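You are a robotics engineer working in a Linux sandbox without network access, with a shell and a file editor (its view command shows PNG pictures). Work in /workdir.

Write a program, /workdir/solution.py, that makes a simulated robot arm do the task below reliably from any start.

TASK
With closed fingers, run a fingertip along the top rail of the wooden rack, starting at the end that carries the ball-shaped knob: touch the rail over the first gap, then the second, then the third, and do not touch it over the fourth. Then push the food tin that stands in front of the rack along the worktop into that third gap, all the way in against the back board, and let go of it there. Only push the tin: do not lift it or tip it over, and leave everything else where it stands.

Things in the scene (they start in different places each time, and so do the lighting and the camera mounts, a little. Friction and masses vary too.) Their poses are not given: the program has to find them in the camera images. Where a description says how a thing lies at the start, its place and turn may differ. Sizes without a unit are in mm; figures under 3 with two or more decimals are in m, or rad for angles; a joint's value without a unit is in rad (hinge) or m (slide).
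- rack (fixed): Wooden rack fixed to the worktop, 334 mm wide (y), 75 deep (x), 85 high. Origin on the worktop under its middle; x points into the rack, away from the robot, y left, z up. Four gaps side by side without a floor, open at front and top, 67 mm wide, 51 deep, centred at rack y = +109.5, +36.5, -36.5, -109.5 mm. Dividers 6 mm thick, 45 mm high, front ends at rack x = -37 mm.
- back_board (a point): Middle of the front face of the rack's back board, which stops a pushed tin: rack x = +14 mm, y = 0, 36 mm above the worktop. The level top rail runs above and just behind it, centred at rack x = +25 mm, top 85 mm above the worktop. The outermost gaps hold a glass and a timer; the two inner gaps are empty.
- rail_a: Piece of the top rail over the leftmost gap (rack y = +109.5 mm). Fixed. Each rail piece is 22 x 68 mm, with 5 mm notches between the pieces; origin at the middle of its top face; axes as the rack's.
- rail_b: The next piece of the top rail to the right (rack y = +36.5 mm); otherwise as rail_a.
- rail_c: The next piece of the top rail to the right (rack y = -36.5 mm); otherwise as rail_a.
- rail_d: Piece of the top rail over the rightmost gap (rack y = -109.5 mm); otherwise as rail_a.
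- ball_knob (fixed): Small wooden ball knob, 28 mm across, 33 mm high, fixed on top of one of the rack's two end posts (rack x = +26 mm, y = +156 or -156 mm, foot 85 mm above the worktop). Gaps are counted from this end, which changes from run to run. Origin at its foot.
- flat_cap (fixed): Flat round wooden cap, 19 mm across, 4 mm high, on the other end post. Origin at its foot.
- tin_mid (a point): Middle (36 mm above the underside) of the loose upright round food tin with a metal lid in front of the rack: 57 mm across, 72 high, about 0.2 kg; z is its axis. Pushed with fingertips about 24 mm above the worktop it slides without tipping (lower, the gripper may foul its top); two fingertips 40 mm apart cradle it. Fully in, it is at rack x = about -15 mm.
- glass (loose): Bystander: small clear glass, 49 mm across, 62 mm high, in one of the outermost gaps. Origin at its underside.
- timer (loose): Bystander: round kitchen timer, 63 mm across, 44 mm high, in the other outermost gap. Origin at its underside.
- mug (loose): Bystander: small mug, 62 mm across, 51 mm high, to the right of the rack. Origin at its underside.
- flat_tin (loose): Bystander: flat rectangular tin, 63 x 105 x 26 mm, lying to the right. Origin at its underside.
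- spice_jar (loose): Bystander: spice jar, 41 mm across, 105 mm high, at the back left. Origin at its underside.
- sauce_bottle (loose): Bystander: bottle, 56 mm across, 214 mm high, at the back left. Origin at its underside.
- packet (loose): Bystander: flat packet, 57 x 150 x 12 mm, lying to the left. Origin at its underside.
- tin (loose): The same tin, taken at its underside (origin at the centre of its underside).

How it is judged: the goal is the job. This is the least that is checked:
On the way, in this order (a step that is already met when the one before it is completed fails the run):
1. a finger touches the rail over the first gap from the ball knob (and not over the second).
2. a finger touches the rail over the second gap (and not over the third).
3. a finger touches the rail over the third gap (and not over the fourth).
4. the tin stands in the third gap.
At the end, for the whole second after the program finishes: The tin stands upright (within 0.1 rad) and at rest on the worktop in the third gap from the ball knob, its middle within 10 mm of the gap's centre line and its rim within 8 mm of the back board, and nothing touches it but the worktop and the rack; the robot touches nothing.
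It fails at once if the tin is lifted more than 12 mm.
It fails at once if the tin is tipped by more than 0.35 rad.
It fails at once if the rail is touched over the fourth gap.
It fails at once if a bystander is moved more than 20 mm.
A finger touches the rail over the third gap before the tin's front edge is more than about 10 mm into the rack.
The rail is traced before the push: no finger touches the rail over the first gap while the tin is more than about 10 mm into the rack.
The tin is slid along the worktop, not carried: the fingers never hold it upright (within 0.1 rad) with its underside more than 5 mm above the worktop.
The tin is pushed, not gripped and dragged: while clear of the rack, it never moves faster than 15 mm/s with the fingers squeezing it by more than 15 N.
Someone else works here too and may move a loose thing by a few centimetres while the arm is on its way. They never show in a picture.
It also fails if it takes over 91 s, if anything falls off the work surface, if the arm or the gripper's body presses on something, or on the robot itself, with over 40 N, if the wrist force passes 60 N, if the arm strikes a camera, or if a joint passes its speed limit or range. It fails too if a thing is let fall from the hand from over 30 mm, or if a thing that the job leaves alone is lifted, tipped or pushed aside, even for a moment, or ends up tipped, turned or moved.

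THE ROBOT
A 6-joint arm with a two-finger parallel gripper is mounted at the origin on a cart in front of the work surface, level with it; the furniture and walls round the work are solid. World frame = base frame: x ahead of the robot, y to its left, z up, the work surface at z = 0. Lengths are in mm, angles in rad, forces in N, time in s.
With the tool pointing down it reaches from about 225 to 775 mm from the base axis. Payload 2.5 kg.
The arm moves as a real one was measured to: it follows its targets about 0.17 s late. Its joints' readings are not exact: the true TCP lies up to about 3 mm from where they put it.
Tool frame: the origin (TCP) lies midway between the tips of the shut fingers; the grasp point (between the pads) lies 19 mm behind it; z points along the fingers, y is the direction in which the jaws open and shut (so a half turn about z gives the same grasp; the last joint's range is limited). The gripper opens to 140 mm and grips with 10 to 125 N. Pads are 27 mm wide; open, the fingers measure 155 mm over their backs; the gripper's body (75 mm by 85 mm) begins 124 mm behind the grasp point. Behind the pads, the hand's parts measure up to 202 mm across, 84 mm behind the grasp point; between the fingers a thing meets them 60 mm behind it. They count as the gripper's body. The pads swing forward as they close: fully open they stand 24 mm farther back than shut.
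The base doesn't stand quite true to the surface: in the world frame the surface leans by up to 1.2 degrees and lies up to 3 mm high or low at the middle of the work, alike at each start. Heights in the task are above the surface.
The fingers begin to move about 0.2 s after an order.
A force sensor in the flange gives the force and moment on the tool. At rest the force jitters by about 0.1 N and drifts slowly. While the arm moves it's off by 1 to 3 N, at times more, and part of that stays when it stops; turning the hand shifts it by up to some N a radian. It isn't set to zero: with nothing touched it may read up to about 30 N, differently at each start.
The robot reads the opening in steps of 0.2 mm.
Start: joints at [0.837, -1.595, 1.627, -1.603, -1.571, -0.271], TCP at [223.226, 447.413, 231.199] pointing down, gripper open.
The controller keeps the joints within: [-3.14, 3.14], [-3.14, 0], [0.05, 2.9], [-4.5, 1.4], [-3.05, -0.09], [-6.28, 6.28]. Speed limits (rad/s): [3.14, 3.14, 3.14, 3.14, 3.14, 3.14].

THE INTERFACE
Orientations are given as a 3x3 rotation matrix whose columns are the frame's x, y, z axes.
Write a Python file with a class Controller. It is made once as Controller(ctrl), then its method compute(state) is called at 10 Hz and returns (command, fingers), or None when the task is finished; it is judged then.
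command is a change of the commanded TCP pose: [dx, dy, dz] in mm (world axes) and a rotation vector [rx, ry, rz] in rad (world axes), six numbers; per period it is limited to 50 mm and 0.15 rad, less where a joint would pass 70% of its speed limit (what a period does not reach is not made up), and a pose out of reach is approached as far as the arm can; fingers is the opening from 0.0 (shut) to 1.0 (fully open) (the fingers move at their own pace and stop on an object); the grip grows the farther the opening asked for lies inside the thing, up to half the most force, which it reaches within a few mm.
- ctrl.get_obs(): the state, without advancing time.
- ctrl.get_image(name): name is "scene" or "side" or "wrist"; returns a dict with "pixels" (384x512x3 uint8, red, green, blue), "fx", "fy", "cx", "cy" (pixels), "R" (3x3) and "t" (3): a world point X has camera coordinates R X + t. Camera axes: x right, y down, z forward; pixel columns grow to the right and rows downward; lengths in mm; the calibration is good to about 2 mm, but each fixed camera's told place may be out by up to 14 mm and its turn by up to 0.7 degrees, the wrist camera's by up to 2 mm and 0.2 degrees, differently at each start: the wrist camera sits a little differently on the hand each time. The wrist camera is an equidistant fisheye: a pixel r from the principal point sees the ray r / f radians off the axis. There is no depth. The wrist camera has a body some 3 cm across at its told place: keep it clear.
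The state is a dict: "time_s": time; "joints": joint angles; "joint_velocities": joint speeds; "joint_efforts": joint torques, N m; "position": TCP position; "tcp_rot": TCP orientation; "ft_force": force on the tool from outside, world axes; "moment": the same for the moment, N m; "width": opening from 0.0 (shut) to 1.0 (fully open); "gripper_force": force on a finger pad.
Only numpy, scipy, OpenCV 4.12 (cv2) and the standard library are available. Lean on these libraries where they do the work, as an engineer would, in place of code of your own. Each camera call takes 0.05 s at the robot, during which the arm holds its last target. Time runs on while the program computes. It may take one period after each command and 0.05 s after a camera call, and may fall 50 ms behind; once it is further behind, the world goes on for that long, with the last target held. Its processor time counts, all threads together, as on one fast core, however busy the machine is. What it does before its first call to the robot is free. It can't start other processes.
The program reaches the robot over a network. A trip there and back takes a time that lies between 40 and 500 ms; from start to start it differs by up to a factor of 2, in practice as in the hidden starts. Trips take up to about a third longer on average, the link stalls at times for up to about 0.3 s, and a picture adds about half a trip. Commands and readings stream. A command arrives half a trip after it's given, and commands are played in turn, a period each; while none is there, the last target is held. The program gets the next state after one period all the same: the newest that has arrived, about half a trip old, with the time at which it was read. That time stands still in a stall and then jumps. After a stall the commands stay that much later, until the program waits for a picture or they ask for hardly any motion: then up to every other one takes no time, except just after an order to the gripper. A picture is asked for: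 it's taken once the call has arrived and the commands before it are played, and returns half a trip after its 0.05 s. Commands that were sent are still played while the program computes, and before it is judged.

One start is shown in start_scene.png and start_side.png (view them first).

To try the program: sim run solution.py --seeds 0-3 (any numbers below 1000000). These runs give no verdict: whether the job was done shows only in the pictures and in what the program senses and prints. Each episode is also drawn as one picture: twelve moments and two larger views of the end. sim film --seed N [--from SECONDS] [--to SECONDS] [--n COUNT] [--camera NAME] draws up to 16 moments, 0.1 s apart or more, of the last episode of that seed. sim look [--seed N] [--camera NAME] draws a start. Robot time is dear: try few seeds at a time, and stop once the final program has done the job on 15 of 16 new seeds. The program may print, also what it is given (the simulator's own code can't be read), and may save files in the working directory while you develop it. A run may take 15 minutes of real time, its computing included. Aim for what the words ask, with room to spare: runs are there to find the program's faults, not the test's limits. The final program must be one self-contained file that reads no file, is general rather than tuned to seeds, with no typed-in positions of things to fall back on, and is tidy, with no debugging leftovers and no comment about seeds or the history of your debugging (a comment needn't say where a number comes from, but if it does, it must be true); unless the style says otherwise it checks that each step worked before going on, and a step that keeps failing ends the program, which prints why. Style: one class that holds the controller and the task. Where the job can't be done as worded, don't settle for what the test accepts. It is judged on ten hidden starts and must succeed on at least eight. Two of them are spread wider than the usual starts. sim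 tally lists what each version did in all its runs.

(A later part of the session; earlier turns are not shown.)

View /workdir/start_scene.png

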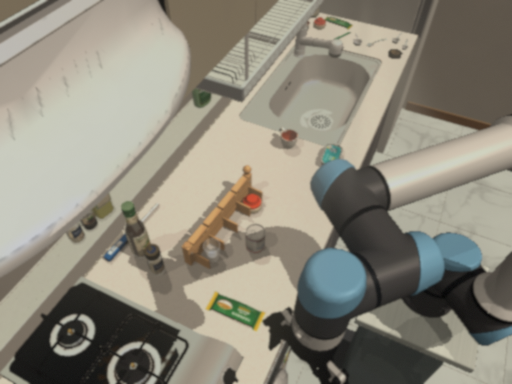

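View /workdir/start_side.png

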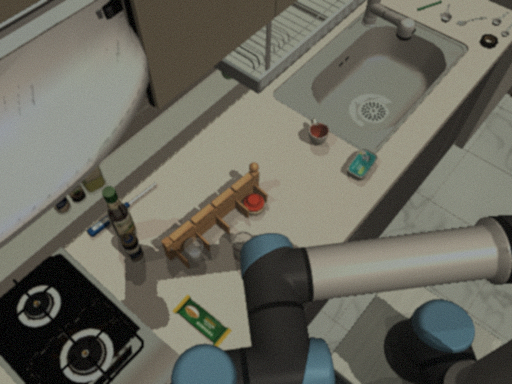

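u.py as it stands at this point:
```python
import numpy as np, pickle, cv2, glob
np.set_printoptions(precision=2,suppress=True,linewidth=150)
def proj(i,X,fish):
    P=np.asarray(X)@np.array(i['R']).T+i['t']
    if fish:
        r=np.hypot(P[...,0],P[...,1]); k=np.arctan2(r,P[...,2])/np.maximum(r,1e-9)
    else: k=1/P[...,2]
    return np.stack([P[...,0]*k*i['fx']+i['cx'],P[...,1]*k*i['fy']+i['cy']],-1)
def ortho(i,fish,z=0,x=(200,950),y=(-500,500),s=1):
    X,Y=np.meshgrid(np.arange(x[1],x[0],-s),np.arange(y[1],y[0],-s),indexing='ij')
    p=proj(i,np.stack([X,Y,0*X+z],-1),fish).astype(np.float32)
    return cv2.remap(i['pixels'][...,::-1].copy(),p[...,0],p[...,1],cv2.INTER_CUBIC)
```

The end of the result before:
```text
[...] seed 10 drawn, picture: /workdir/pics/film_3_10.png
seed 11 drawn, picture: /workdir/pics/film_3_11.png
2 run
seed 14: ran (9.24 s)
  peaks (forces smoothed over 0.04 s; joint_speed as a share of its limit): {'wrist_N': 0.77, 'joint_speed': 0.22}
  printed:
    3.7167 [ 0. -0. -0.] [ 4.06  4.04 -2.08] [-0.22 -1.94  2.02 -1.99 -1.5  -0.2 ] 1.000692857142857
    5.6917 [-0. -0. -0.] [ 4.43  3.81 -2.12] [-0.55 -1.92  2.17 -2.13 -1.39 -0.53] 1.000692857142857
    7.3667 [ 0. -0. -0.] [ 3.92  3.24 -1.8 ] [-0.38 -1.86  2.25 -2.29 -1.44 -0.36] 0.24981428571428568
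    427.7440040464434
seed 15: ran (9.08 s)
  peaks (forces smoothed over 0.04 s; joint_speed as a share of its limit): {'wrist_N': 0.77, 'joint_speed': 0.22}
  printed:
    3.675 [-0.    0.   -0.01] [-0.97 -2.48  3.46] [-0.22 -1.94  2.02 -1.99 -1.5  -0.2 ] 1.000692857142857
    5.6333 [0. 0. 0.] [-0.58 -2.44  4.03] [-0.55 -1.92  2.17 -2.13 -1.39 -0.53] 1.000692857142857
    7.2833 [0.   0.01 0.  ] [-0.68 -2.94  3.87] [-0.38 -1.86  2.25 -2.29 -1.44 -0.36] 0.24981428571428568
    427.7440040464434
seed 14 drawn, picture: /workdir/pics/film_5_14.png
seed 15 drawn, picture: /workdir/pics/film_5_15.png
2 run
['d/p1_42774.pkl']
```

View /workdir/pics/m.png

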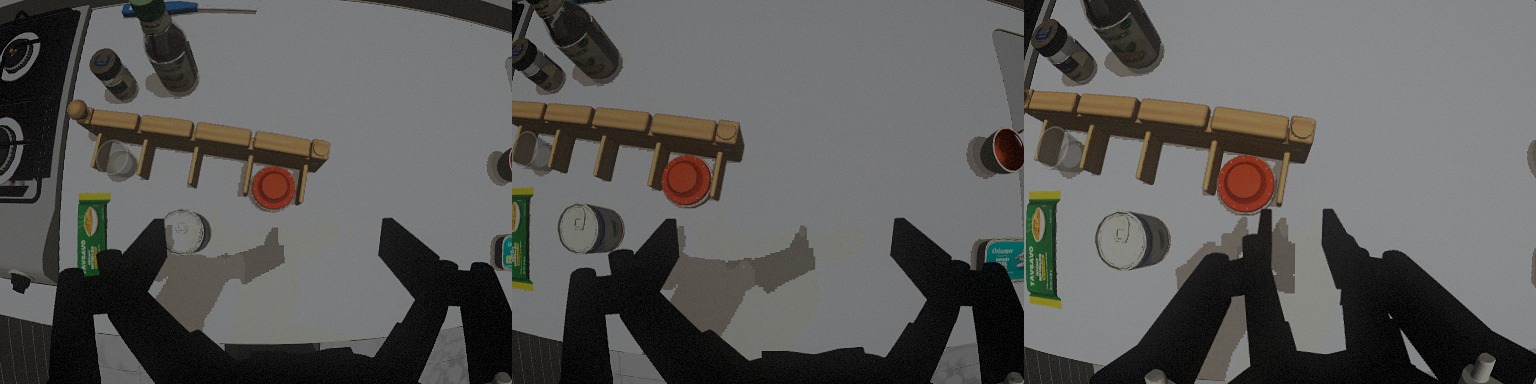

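```bash
cd /workdir; python3 -c "
from u import *
D=pickle.load(open('d/p1_42774.pkl','rb'))
a=D['w'][0]['pixels'][80:270,50:370,::-1];b=D['w'][2]['pixels'][80:280,0:320,::-1]
cv2.imwrite('pics/m.png',cv2.convertScaleAbs(cv2.resize(np.vstack([a,b]),None,fx=4,fy=4,interpolation=cv2.INTER_CUBIC),alpha=1.5))"
```

View /workdir/pics/m.png

View /workdir/pics/film_3_10.png

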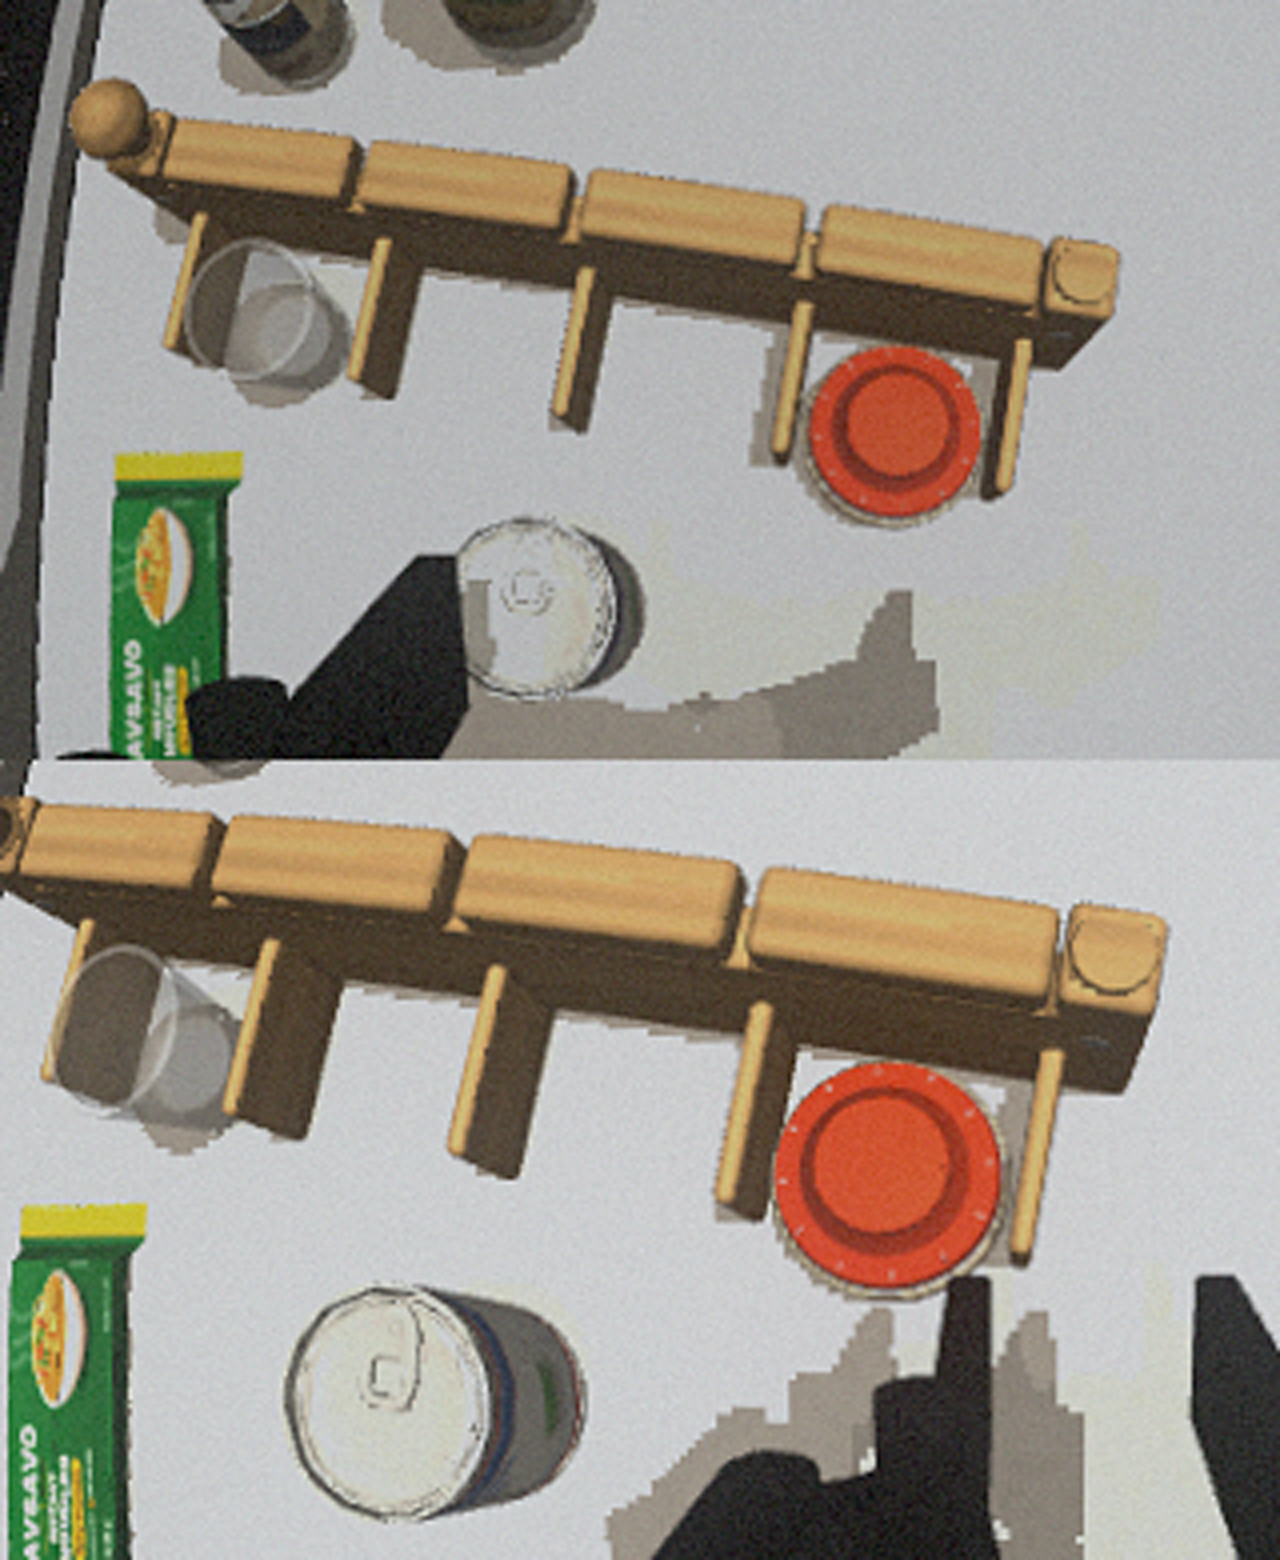

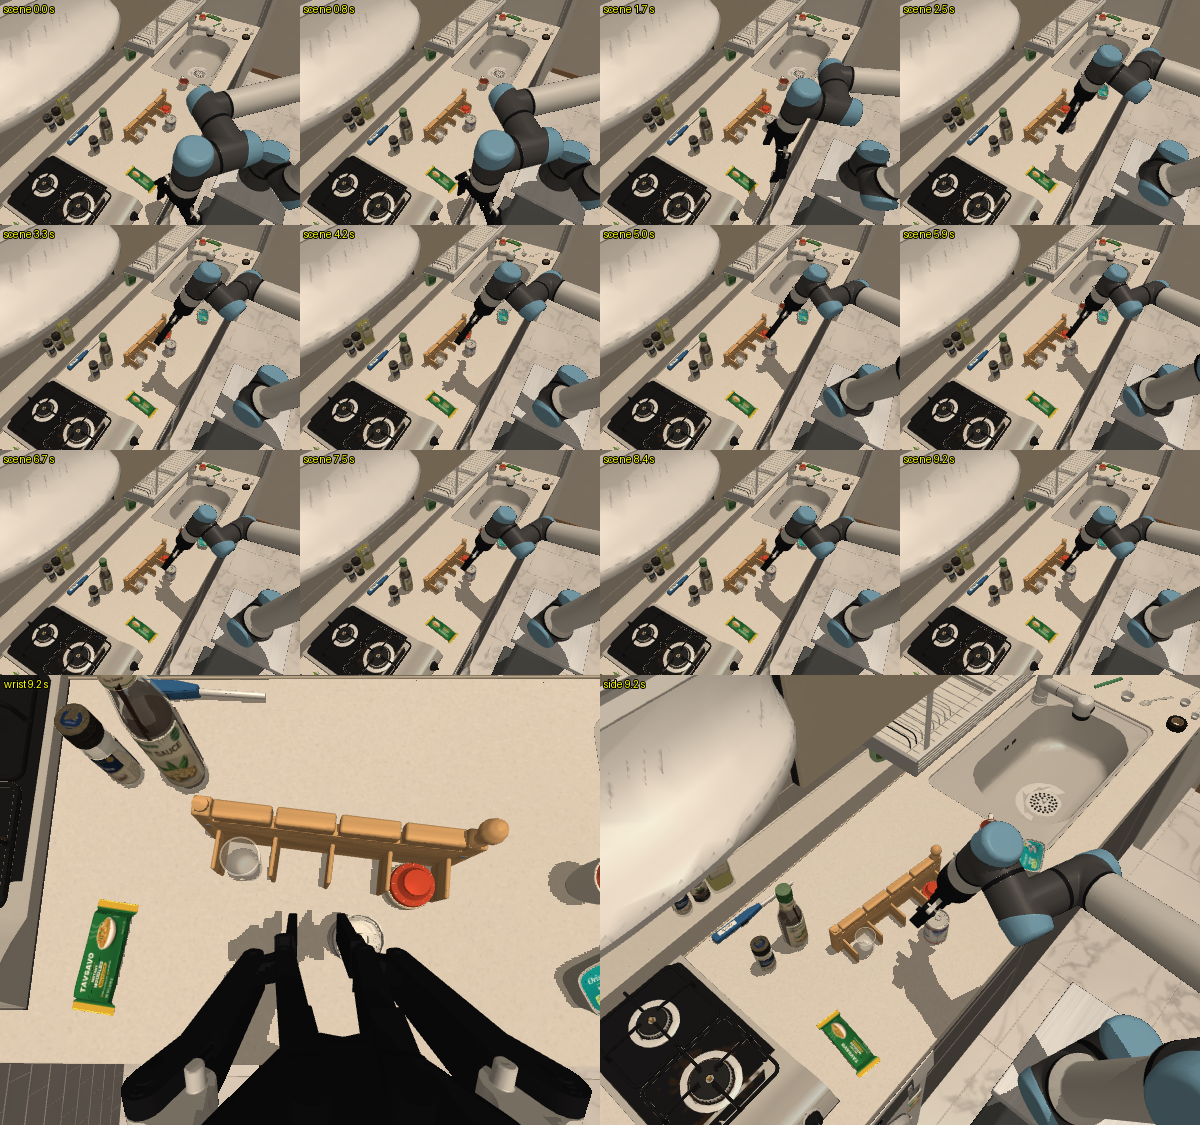

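```bash
cd /workdir; cat > t1.py <<'E'
from u import *
def wood(rgb):
    rgb=cv2.GaussianBlur(rgb.astype(np.float32),(0,0),0.8)
    g=rgb.min(2); white=np.median(rgb[g>np.percentile(g,70)],axis=0)
    h,s,v=cv2.split(cv2.cvtColor((rgb/white).astype(np.float32),cv2.COLOR_RGB2HSV))
    return (h>18)&(h<48)&(s>.33)&(v>.13),h,s,v
I=[]
for s in (5,6,8,10,11,14):
    a=cv2.imread('pics/look_%d.png'%s); m=wood(a[...,::-1])[0]; a[m]=a[m]//2+np.uint8([127,0,127]); I.append(a)
D=pickle.load(open('d/p1_42774.pkl','rb'))
for i in D['w']:
    a=i['pixels'][...,::-1].copy(); m,h,s,v=wood(i['pixels']); a[m]=a[m]//2+np.uint8([127,0,127]); I.append(a)
    print([np.percentile(q[m],[5,25,50,75,95]) for q in (h,s,v)])
cv2.imwrite('pics/m.png',np.vstack([np.hstack(I[k:k+3]) for k in (0,3,6)]))
E
python3 t1.py
```

View /workdir/pics/m.png

```text
[array([28.12, 31.84, 33.57, 35.83, 39.73]), array([0.35, 0.39, 0.46, 0.5 , 0.52]), array([0.35, 0.38, 0.75, 0.99, 1.01])]
[array([27.49, 31.08, 33.11, 34.79, 38.79]), array([0.35, 0.41, 0.46, 0.5 , 0.52]), array([0.34, 0.37, 0.52, 0.97, 1.  ])]
[array([28.43, 31.56, 33.23, 34.99, 38.75]), array([0.36, 0.41, 0.46, 0.5 , 0.52]), array([0.34, 0.37, 0.62, 0.98, 1.01])]
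```

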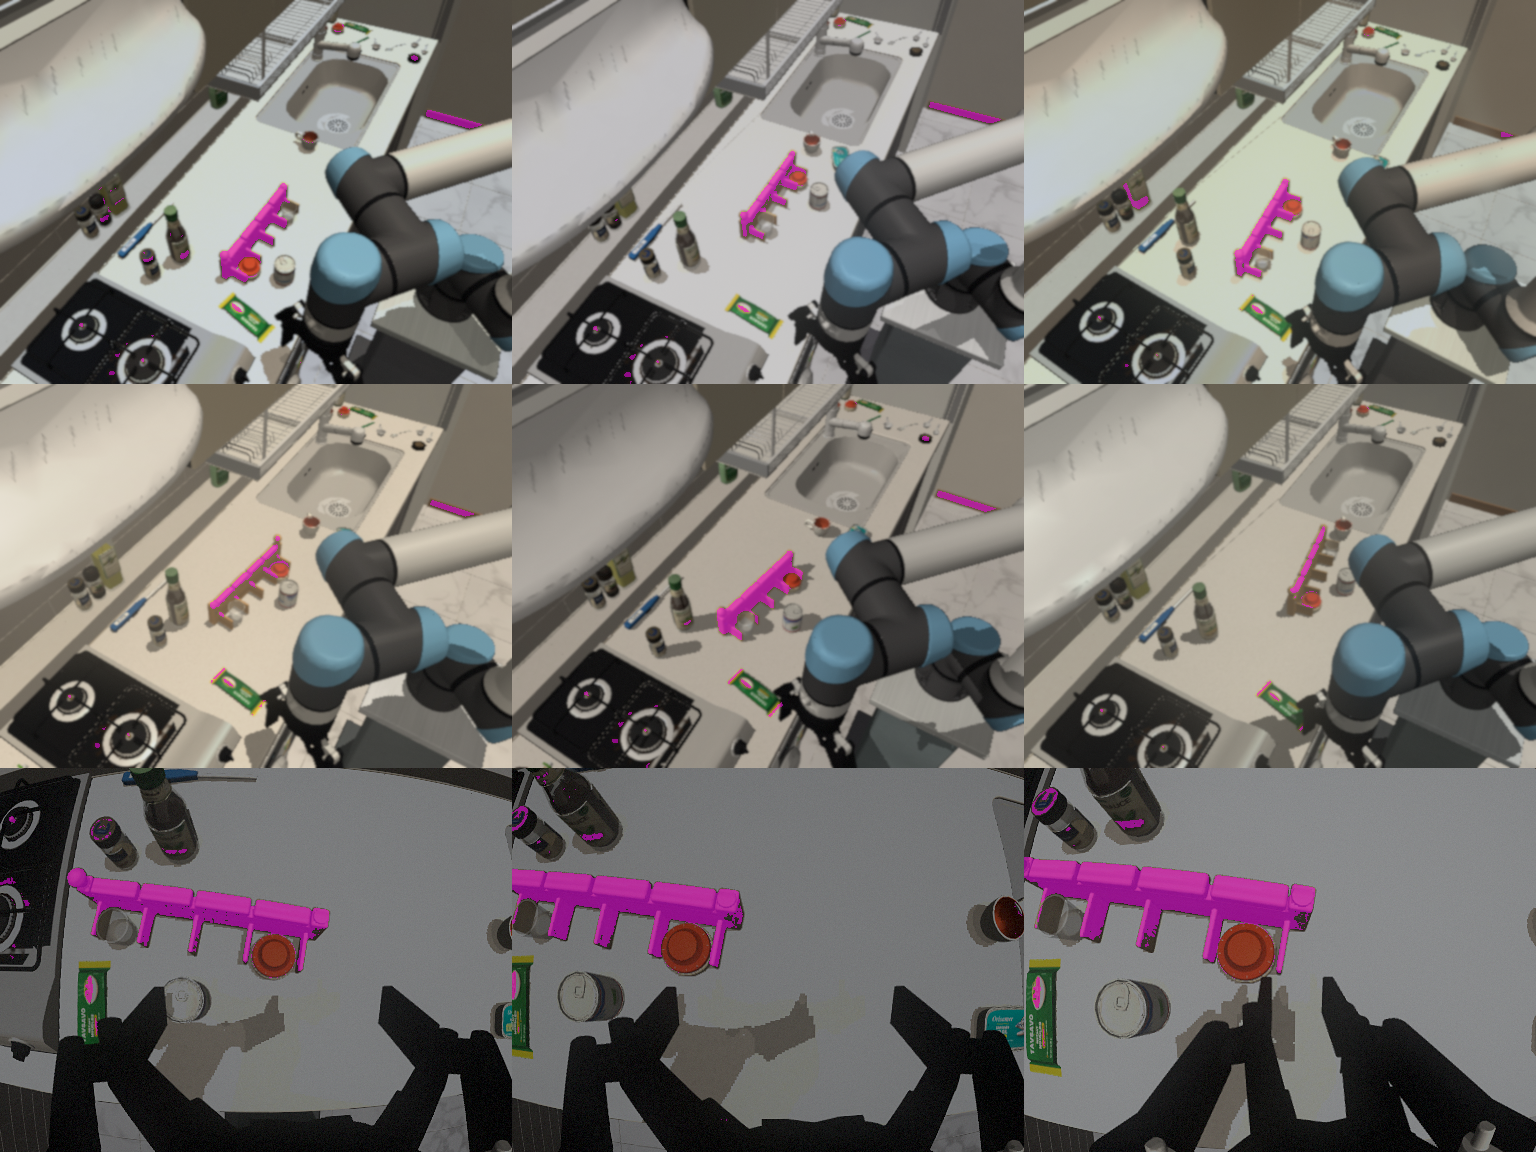

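```bash
cd /workdir; cat > solution.py <<'E'
"""Trace the rack's top rail from the knob end, then push the tin into the third gap.

Units are mm, rad, N and s. Places are in the rack's frame unless called world.
"""
from itertools import combinations, product

import cv2
import numpy as np
from scipy.ndimage import gaussian_filter1d, map_coordinates
from scipy.optimize import least_squares
from scipy.spatial.transform import Rotation

# The rack and the tin.
PITCH = 73.0
RACK_HALF = 167.0
FRONT_X, BOARD_X, RAIL_X = -37.0, 14.0, 25.0
RAIL_Z, RAIL_WIDTH = 85.0, 22.0
KNOB = np.array([26.0, 156.0, 104.0])  # middle of the ball, when it is on the left
KNOB_RADIUS = 14.0
RACK_BOXES = (  # x, y and z ranges of the board, end posts, rail pieces and dividers
    [((14, 36), (-146, 146), (0, 72))]
    + [((15, 37), (y - 11, y + 11), (0, RAIL_Z)) for y in (-156, 156)]
    + [((14, 36), (y - 34, y + 34), (72, RAIL_Z)) for y in PITCH * np.arange(-1.5, 2)]
    + [((FRONT_X, BOARD_X), (y - 3, y + 3), (0, 45)) for y in PITCH * np.arange(-2, 3)])
TIN_RADIUS, TIN_HEIGHT = 28.5, 72.0
SEAT_X = BOARD_X - TIN_RADIUS  # tin against the back board
MOUTH_X = FRONT_X - TIN_RADIUS  # tin about to enter the rack

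# The hand.
PERIOD = 0.1
TILT = 0.3  # the tips lead the hand, so that they meet the tin low down
PAD_HALF = 13.5
FULL_OPENING = 140.0
CRADLE = 36.0  # opening for the push
TIP_AHEAD = PAD_HALF * np.cos(TILT)  # the tips' front edge leads the TCP by this
TIP_BELOW = PAD_HALF * np.sin(TILT)  # the tips' rear edge hangs this far under the TCP
CRADLE_REACH = TIP_AHEAD + np.sqrt(TIN_RADIUS ** 2 - (CRADLE / 2) ** 2)  # TCP to tin's axis
PUSH_Z = 23.0 - TIP_BELOW
HOVER_Z = TIN_HEIGHT + 25.0
TRAVEL_Z = 145.0
STANDOFF = 18.0  # room between tips and tin when the hand comes down or goes up


class Controller:
    """The task is a generator that yields one command a period."""

    def __init__(self, ctrl):
        cv2.setNumThreads(1)
        self.ctrl = ctrl
        self.state = None
        self.target = self.target_rot = None  # commanded TCP pose, world
        self.opening = 1.0
        self.rack = None  # 4x4, rack to world
        self.task = self.run()

    def compute(self, state):
        self.state = state
        return next(self.task, None)

    # ------------------------------------------------------------------ task

    def run(self):
        self.target = np.array(self.state["position"], float)
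        self.target_rot = np.array(self.state["tcp_rot"], float)
        try:
            side = yield from self.survey()
            yield from self.trace_rail(side)
            yield from self.stow_tin(-side * PITCH / 2)
            self.report("done")
        except RuntimeError as reason:
            self.report(f"giving up: {reason}")
            above = np.append(self.target[:2], max(self.target[2], TRAVEL_Z))
            yield from self.move(above, self.target_rot, 60)

    def report(self, text):
        print(f"{self.state['time_s']:5.1f} s  {text}")

    def survey(self):
        """Measure the rack's pose. Return +1 if the knob is on the left, else -1."""
        found = [self.find_rail(self.picture(name)) for name in ("scene", "side")]
        self.rack = max(found, key=lambda match: match[0])[1]
        for attempt in range(3):
            yield from self.move(*self.hand_pose([-100 - 20 * attempt, -15, 240]), 250)
            views = [(yield from self.look())]
            self.rack = self.find_rail(views[0])[1]
            if self.fit_rack(views, (14, 10, 6)) < 0.45:
                continue
            yield from self.move(*self.hand_pose([-40, -15, 170]), 150)
            views.append((yield from self.look()))
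            agreement = self.fit_rack(views, (5, 3, 3))
            left, right = (np.mean([self.knob_evidence(view, side) for view in views])
                           for side in (1, -1))
            self.report(f"rack at {self.rack[:3, 3].round(1)}, outline {agreement:.0%} matched, "
                        f"knob left {left:.2f}, right {right:.2f}")
            if agreement > 0.55 and abs(left - right) > 0.35:
                return 1 if left > right else -1
        raise RuntimeError("the rack and its knob could not be made out")

    def trace_rail(self, side):
        """Slide the shut fingers from over the first gap to over the third, pressing lightly."""
        press, gain, speed = 6.0, 0.01, 16.0
        x = RAIL_X + TIP_AHEAD
        start, end = side * 1.5 * PITCH, -side * 0.5 * PITCH
        touch_z = RAIL_Z + TIP_BELOW
        up = self.rack[:3, 2]
        self.opening = 0.0
        for _ in range(2):
            yield from self.move(*self.hand_pose([x, start - side * 15, TRAVEL_Z]), 150)
            yield from self.set_fingers(0.0)
            yield from self.move(*self.hand_pose([x, start, touch_z + 8]), 80)
            unloaded = yield from self.tare()
            if not (yield from self.creep(-up, 18, unloaded, 2.5)):
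                continue
            z = self.to_rack(self.target)[2]
            path = np.linspace(start, end, int(abs(end - start) / (speed * PERIOD)))
            felt = []
            for y in np.pad(path, (6, 4), "edge"):
                force = self.state["ft_force"] - unloaded
                if np.linalg.norm(force) > 35:
                    break
                felt.append((side * self.to_rack(self.state["position"])[1], force @ up))
                z += np.clip(gain * (force @ up - press), -0.1, 0.5)
                yield self.command(*self.hand_pose([x, y, z]))
            yield from self.move(self.target + (TRAVEL_Z - z) * up, self.target_rot, 100)
            along, load = np.reshape(felt, (-1, 2)).T
            touches = [int(np.sum(load[abs(along - k * PITCH) < 25] > press / 2))
                       for k in (1.5, 0.5, -0.5)]
            self.report(f"rail felt for {touches} periods over the three gaps")
            if min(touches) >= 4:
                return
        raise RuntimeError("the rail was not felt over all three gaps")

    def stow_tin(self, gap_y):
        yield from ()

    # ---------------------------------------------------------------- motion

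    def to_rack(self, world):
        return (world - self.rack[:3, 3]) @ self.rack[:3, :3]

    def hand_pose(self, place, heading=0.0):
        """World pose of the TCP at a place, the fingers leaning towards the heading."""
        axes, origin = self.rack[:3, :3], self.rack[:3, 3]
        turn = Rotation.from_euler("ZYX", [heading, -TILT, np.pi]).as_matrix()
        return origin + axes @ place, axes @ turn

    def command(self, position, rot):
        """The command that takes the target to a nearby world pose."""
        step = np.append(position - self.target,
                         Rotation.from_matrix(rot @ self.target_rot.T).as_rotvec())
        self.target, self.target_rot = np.array(position), rot
        return step, self.opening

    def hold(self):
        return np.zeros(6), self.opening

    @staticmethod
    def ramp(duration):
        """Shares of the way, one a period, with a soft start and stop."""
        speeds = np.convolve(np.ones(int(duration / PERIOD) + 1), np.ones(4))
        return np.cumsum(speeds) / speeds.sum()

    def move(self, position, rot, speed, unloaded=None, limit=12.0):
        """Go straight to a world pose. Given a force zero, stop and return False if blocked."""
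        start, start_rot = self.target, self.target_rot
        turn = Rotation.from_matrix(rot @ start_rot.T).as_rotvec()
        duration = max(np.linalg.norm(position - start) / speed, np.linalg.norm(turn) / 0.9)
        for share in self.ramp(duration):
            if unloaded is not None and np.linalg.norm(self.state["ft_force"] - unloaded) > limit:
                yield self.command(self.state["position"], self.target_rot)
                return False
            yield self.command(start + share * (position - start),
                               Rotation.from_rotvec(share * turn).as_matrix() @ start_rot)
        return True

    def creep(self, direction, distance, unloaded, limit):
        """Edge along a world direction until something pushes back. Return whether it did."""
        start = self.target
        for _ in range(int(distance / 0.15)):
            if (unloaded - self.state["ft_force"]) @ direction > limit:
                yield self.command(self.state["position"], self.target_rot)
                return True
            if (self.state["position"] - start) @ direction > distance:
                break
            lead = (self.target - self.state["position"]) @ direction
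            yield self.command(self.target + np.clip(1.2 - lead, 0, 0.3) * direction,
                               self.target_rot)
        return False

    def settle(self):
        for _ in range(25):
            yield self.hold()
            if (np.linalg.norm(self.state["position"] - self.target) < 0.5
                    and np.abs(self.state["joint_velocities"]).max() < 0.01):
                return
        raise RuntimeError("the arm did not reach its target")

    def tare(self):
        """Come to rest and return the force reading."""
        yield from self.settle()
        readings = []
        for _ in range(3):
            yield self.hold()
            readings.append(self.state["ft_force"])
        return np.mean(readings, axis=0)

    def set_fingers(self, width):
        self.opening = width / FULL_OPENING
        for _ in range(40):
            if abs(self.state["width"] * FULL_OPENING - width) < 1.5:
                return
            yield self.hold()
        raise RuntimeError("the fingers did not reach their opening")

    # ---------------------------------------------------------------- vision

    def look(self):
        yield from self.settle()
        return self.picture("wrist")

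    def picture(self, name):
        """A white-balanced pinhole view and its 3x4 projection from the world."""
        image = self.ctrl.get_image(name)
        rgb = cv2.GaussianBlur(image["pixels"].astype(np.float32), (0, 0), 0.6)
        sample = rgb[::4, ::4].reshape(-1, 3)
        pale = sample.min(axis=1)
        rgb /= np.maximum(np.median(sample[pale >= np.percentile(pale, 70)], axis=0), 1)
        lens = np.array([[image["fx"], 0, image["cx"]], [0, image["fy"], image["cy"]], [0, 0, 1]])
        if name == "wrist":
            fisheye = lens.copy()
            lens[:2, 2] = 330, 240
            rgb = cv2.fisheye.undistortImage(rgb, fisheye, np.zeros(4), Knew=lens,
                                             new_size=(660, 480))
        hue, saturation, value = cv2.split(cv2.cvtColor(rgb, cv2.COLOR_RGB2HSV))
        return {"wood": saturation * ((hue > 18) & (hue < 52) & (value > 0.15)),
                "saturation": saturation, "value": value,
                "projection": lens @ np.column_stack([image["R"], image["t"]])}

    @staticmethod
    def project(view, frame, points):
        """Pixels of points given in a frame."""
        matrix = view["projection"] @ frame
        rays = points @ matrix[:, :3].T + matrix[:, 3]
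        return rays[..., :2] / rays[..., 2:]

    @staticmethod
    def sample(layer, pixels):
        return map_coordinates(layer, [pixels[..., 1], pixels[..., 0]], order=1)

    @staticmethod
    def plan_view(view, layer, frame, corner, size, cell):
        """A layer laid on a level plane of a frame: columns run along x, rows along y."""
        grid = np.column_stack([[cell, 0, 0, 0], [0, cell, 0, 0], [*corner, 1]])
        return cv2.warpPerspective(layer, view["projection"] @ frame @ grid, size,
                                   flags=cv2.INTER_LINEAR | cv2.WARP_INVERSE_MAP)

    @staticmethod
    def frame(shift, rotvec):
        matrix = np.eye(4)
        matrix[:3, :3], matrix[:3, 3] = Rotation.from_rotvec(rotvec).as_matrix(), shift
        return matrix

    def find_rail(self, view):
        """Search the arm's reach for a wooden bar of the rail's size: (score, rack pose)."""
        cell, corner = 4.0, np.array([200.0, -800.0, RAIL_Z])
        width, length = round(RAIL_WIDTH / cell) | 1, round(2 * RACK_HALF / cell) | 1
        chroma = np.clip(view["wood"] - 0.15, 0, 0.25) * np.minimum(view["value"], 1)
        matches = []
        for yaw in np.arange(-0.8, 0.81, 0.04):
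            turned = self.frame([0, 0, 0], [0, 0, yaw])
            plan = self.plan_view(view, chroma, turned, corner, (170, 400), cell)
            score = cv2.blur(plan, (width, length)) - cv2.blur(plan, (5 * width, length + 20))
            _, best, _, (column, row) = cv2.minMaxLoc(score)
            shift = corner + [cell * column - RAIL_X, cell * row, -RAIL_Z]
            matches.append((best, turned @ self.frame(shift, [0, 0, 0])))
        return max(matches, key=lambda match: match[0])

    def silhouette(self, view):
        """Mask of where the rack, without its knob, should appear."""
        mask = np.zeros(view["wood"].shape, np.uint8)
        for box in RACK_BOXES:
            corners = self.project(view, self.rack, np.array(list(product(*box))))
            cv2.fillConvexPoly(mask, cv2.convexHull(np.int32(16 * corners)), 1, shift=4)
        return mask

    def match_outline(self, view, reach):
        """Points of the rack's outline, their outward normals, and the wood's edge near each."""
        points, tangents = [], []
        for box in RACK_BOXES:
            for a, b in combinations(np.array(list(product(*box)), float), 2):
                if np.count_nonzero(b - a) == 1:
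                    length = np.linalg.norm(b - a)
                    along = np.arange(3, length - 2, 4)[:, None]
                    tangents.append(np.tile((b - a) / length, along.shape))
                    points.append(a + along * tangents[-1])
        points, tangents = np.vstack(points), np.vstack(tangents)
        pixels = self.project(view, self.rack, points)
        normals = (self.project(view, self.rack, points + tangents) - pixels)[:, ::-1] * [1, -1]
        normals /= np.maximum(np.linalg.norm(normals, axis=1, keepdims=True), 1e-9)
        mask = self.silhouette(view).astype(np.float32)
        drop = self.sample(mask, pixels - 1.5 * normals) - self.sample(mask, pixels + 1.5 * normals)
        normals *= np.sign(drop)[:, None]
        keep = (abs(drop) > 0.75) & (self.sample(view["value"], pixels + reach * normals) > 0.15)
        points, pixels, normals = points[keep], pixels[keep], normals[keep]
        offsets = np.arange(-reach, reach + 0.1, 0.25)
        profiles = self.sample(view["wood"], pixels[:, None] + offsets[:, None] * normals[:, None])
        slopes = gaussian_filter1d(profiles, 4, axis=1, order=1, mode="nearest")
        return points, normals, pixels + offsets[slopes.argmin(axis=1), None] * normals

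    def fit_rack(self, views, reaches):
        """Refine the rack's pose, one round per search reach. Return the share that matches."""
        def moved(change):
            return self.rack @ self.frame(change[:3], change[3:] / 100)

        def residuals(change, matches):
            pose = moved(change)
            misses = [((self.project(view, pose, points) - edges) * normals).sum(axis=1)
                      for view, (points, normals, edges) in zip(views, matches)]
            near_level = np.tile([pose[2, 3] / 8, 40 * pose[0, 2], 40 * pose[1, 2]], 10)
            return np.concatenate(misses + [near_level])

        for reach in reaches:
            matches = [self.match_outline(view, reach) for view in views]
            count = sum(len(match[0]) for match in matches)
            if count < 100:
                return 0.0
            fit = least_squares(residuals, np.zeros(6), args=(matches,), loss="cauchy",
                                f_scale=reach / 4, max_nfev=30)
            self.rack = moved(fit.x)
        return np.mean(abs(fit.fun[:count]) < 1.5)

    def knob_evidence(self, view, side):
        """Share of wood where a ball on that end would stand out from the rack's outline."""
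        centre = KNOB * [1, side, 1]
        middle, edge = self.project(view, self.rack, centre + [[0, 0, 0], [KNOB_RADIUS, 0, 0]])
        rack = self.silhouette(view)
        ball = cv2.circle(np.zeros_like(rack), np.int32(middle.round()),
                          int(0.9 * np.linalg.norm(edge - middle)), 1, -1)
        wood = view["wood"][ball > cv2.dilate(rack, np.ones((5, 5), np.uint8))]
        return np.mean(wood > 0.6 * np.median(view["wood"][rack > 0])) if wood.size else np.nan

    def find_tin(self, view):
        """The tin's (x, y) from the rim of its lid, or None if no rim is seen."""
        corner, size = np.array([-320.0, -300.0, TIN_HEIGHT]), (370, 600)
        value, saturation = (self.plan_view(view, view[layer], self.rack, corner, size, 1.0)
                             for layer in ("value", "saturation"))
        shade = cv2.GaussianBlur(np.log(value + 0.05), (0, 0), 0.6)

        # Score each centre by how well the edges round it run along a circle of the lid's size.
        gradient = (cv2.Sobel(shade, -1, 1, 0) + 1j * cv2.Sobel(shade, -1, 0, 1)) / 8
        edges = gradient ** 2 / (abs(gradient) ** 2 + 0.02 ** 2)
        rows, columns = np.mgrid[-32:33, -32:33]
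        offset = columns + 1j * rows
        ring = np.exp(-0.5 * ((abs(offset) - TIN_RADIUS + 1) / 1.3) ** 2)
        ring = ring / ring.sum() * np.exp(2j * np.angle(offset))
        score = cv2.filter2D(edges.real, -1, ring.real) + cv2.filter2D(edges.imag, -1, ring.imag)
        y, x = np.indices(score.shape) + corner[1::-1, None, None]
        score[(x > FRONT_X - 10) & (abs(y) > PITCH)] = 0  # the glass and the timer
        score[cv2.blur(saturation, (25, 25)) > 0.3] = 0  # the lid is bare metal
        _, best, _, peak = cv2.minMaxLoc(score)
        self.dbg = best, score
        if best < 0.25:
            return None

        # Fit a circle to where the lid gives way to its dark outline.
        angles = np.linspace(0, 2 * np.pi, 90, endpoint=False)
        spokes = np.column_stack([np.cos(angles), np.sin(angles)])
        radii = TIN_RADIUS + np.arange(-4, 3, 0.2)
        profiles = self.sample(shade, peak + radii[:, None] * spokes[:, None])
        slopes = gaussian_filter1d(profiles, 2, axis=1, order=1, mode="nearest")
        rim = peak + radii[slopes.argmin(axis=1), None] * spokes
        fit = least_squares(lambda c: np.linalg.norm(rim - c[:2], axis=1) - c[2],
                            [*peak, TIN_RADIUS - 1], loss="cauchy", f_scale=0.5)
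        self.dbg = best, score, peak, fit, rim
        return corner[:2] + fit.x[:2]
E
cat > t2.py <<'E'
from u import *
import time, solution as S
class C:
    def get_image(s,n): return s.i
c=C(); k=S.Controller(c)
def pic(i,n): c.i=i; return k.picture(n)
def show(T): return T[:3,3], S.Rotation.from_matrix(T[:3,:3]).as_euler('ZYX',degrees=True)
if __name__=='__main__':
  for f in glob.glob('d/p[01]*'):
    D=pickle.load(open(f,'rb'))
    for n in ('scene','side'):
        t=time.time();s,T=k.find_rail(pic(D[n],n));print(n,s,show(T),time.time()-t)
  D=pickle.load(open('d/p1_42774.pkl','rb'))
  V=[pic(i,'wrist') for i in D['w']]
  for v in V:
    t=time.time();s,k.rack=k.find_rail(v);print(s,show(k.rack));print('  ',k.fit_rack([v],(14,10,6)),show(k.rack),k.fit_rack([v],(5,3,3)),show(k.rack),time.time()-t)
  print(k.fit_rack(V,(5,3,3)),show(k.rack));O=[]
  for v in V:
    t=time.time();print(k.knob_evidence(v,1),k.knob_evidence(v,-1),k.find_tin(v),k.dbg[0],k.dbg[2],k.dbg[3].x,np.mean(abs(k.dbg[3].fun)<.7),time.time()-t)
    o=cv2.resize(cv2.cvtColor(np.uint8(np.clip(v['value']*200,0,255)),cv2.COLOR_GRAY2BGR),None,fx=3,fy=3)
    p,n,e=k.match_outline(v,3)
    for a,b in zip(k.project(v,k.rack,p),e): cv2.circle(o,np.int32(a*3+1.5),1,(0,0,255),-1);cv2.circle(o,np.int32(b*3+1.5),1,(0,255,0),-1)
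    O.append(o[330:850,:1400])
  cv2.imwrite('pics/m.png',np.vstack(O))
E
python3 t2.py
```

View /workdir/pics/m.png

```text
scene 0.10412228107452393 (array([581.23,  53.6 ,   0.  ]), array([-11.46,   0.  ,   0.  ])) 0.05256366729736328
side 0.11216460913419724 (array([580.03,  60.36,   0.  ]), array([-9.17,  0.  ,  0.  ])) 0.03887176513671875
scene 0.11996990442276001 (array([543.35, 159.47,   0.  ]), array([-9.17,  0.  ,  0.  ])) 0.05396127700805664
side 0.12353450059890747 (array([547.3 , 158.83,   0.  ]), array([-9.17,  0.  ,  0.  ])) 0.04938554763793945
0.14252936840057373 (array([563.09, 156.29,   0.  ]), array([-9.17,  0.  ,  0.  ]))
   0.9192708333333334 (array([565.71, 152.98,   0.23]), array([-9.52, -0.14,  0.82])) 0.9451697127937336 (array([565.65, 152.82,  -0.05]), array([-9.52, -0.13,  0.61])) 0.09647822380065918
0.12744595110416412 (array([557.36, 120.75,   0.  ]), array([-9.17,  0.  ,  0.  ]))
   0.37467700258397935 (array([559.04, 113.5 ,  -2.1 ]), array([-8.5 ,  0.38,  1.77])) 0.48578811369509045 (array([560.19, 113.49,  -5.02]), array([-8.89,  0.21,  2.22])) 0.10727238655090332
0.13636642694473267 (array([560.54, 140.49,   0.  ]), array([-9.17,  0.  ,  0.  ]))
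   0.8656330749354005 (array([565.32, 152.44,   1.52]), array([-9.5 , -0.37,  0.52])) 0.8817480719794345 (array([565.37, 152.18,   1.19]), array([-9.55, -0.41,  0.21])) 0.08730483055114746
0.9467989179440938 (array([565.6 , 152.76,   0.83]), array([-9.46, -0.31,  0.74]))
1.0 0.0 [-100.85  -11.19] 0.5914106965065002 (221, 287) [219.15 288.81  27.1 ] 0.43333333333333335 0.049581050872802734
nan 0.0 [-99.61  -6.5 ] 0.7946066856384277 (220, 295) [220.39 293.5   26.33] 0.6555555555555556 0.04242253303527832
nan 0.0 [-99.91  -6.43] 0.7796064615249634 (220, 295) [220.09 293.57  26.46] 0.6888888888888889 0.04496479034423828
```

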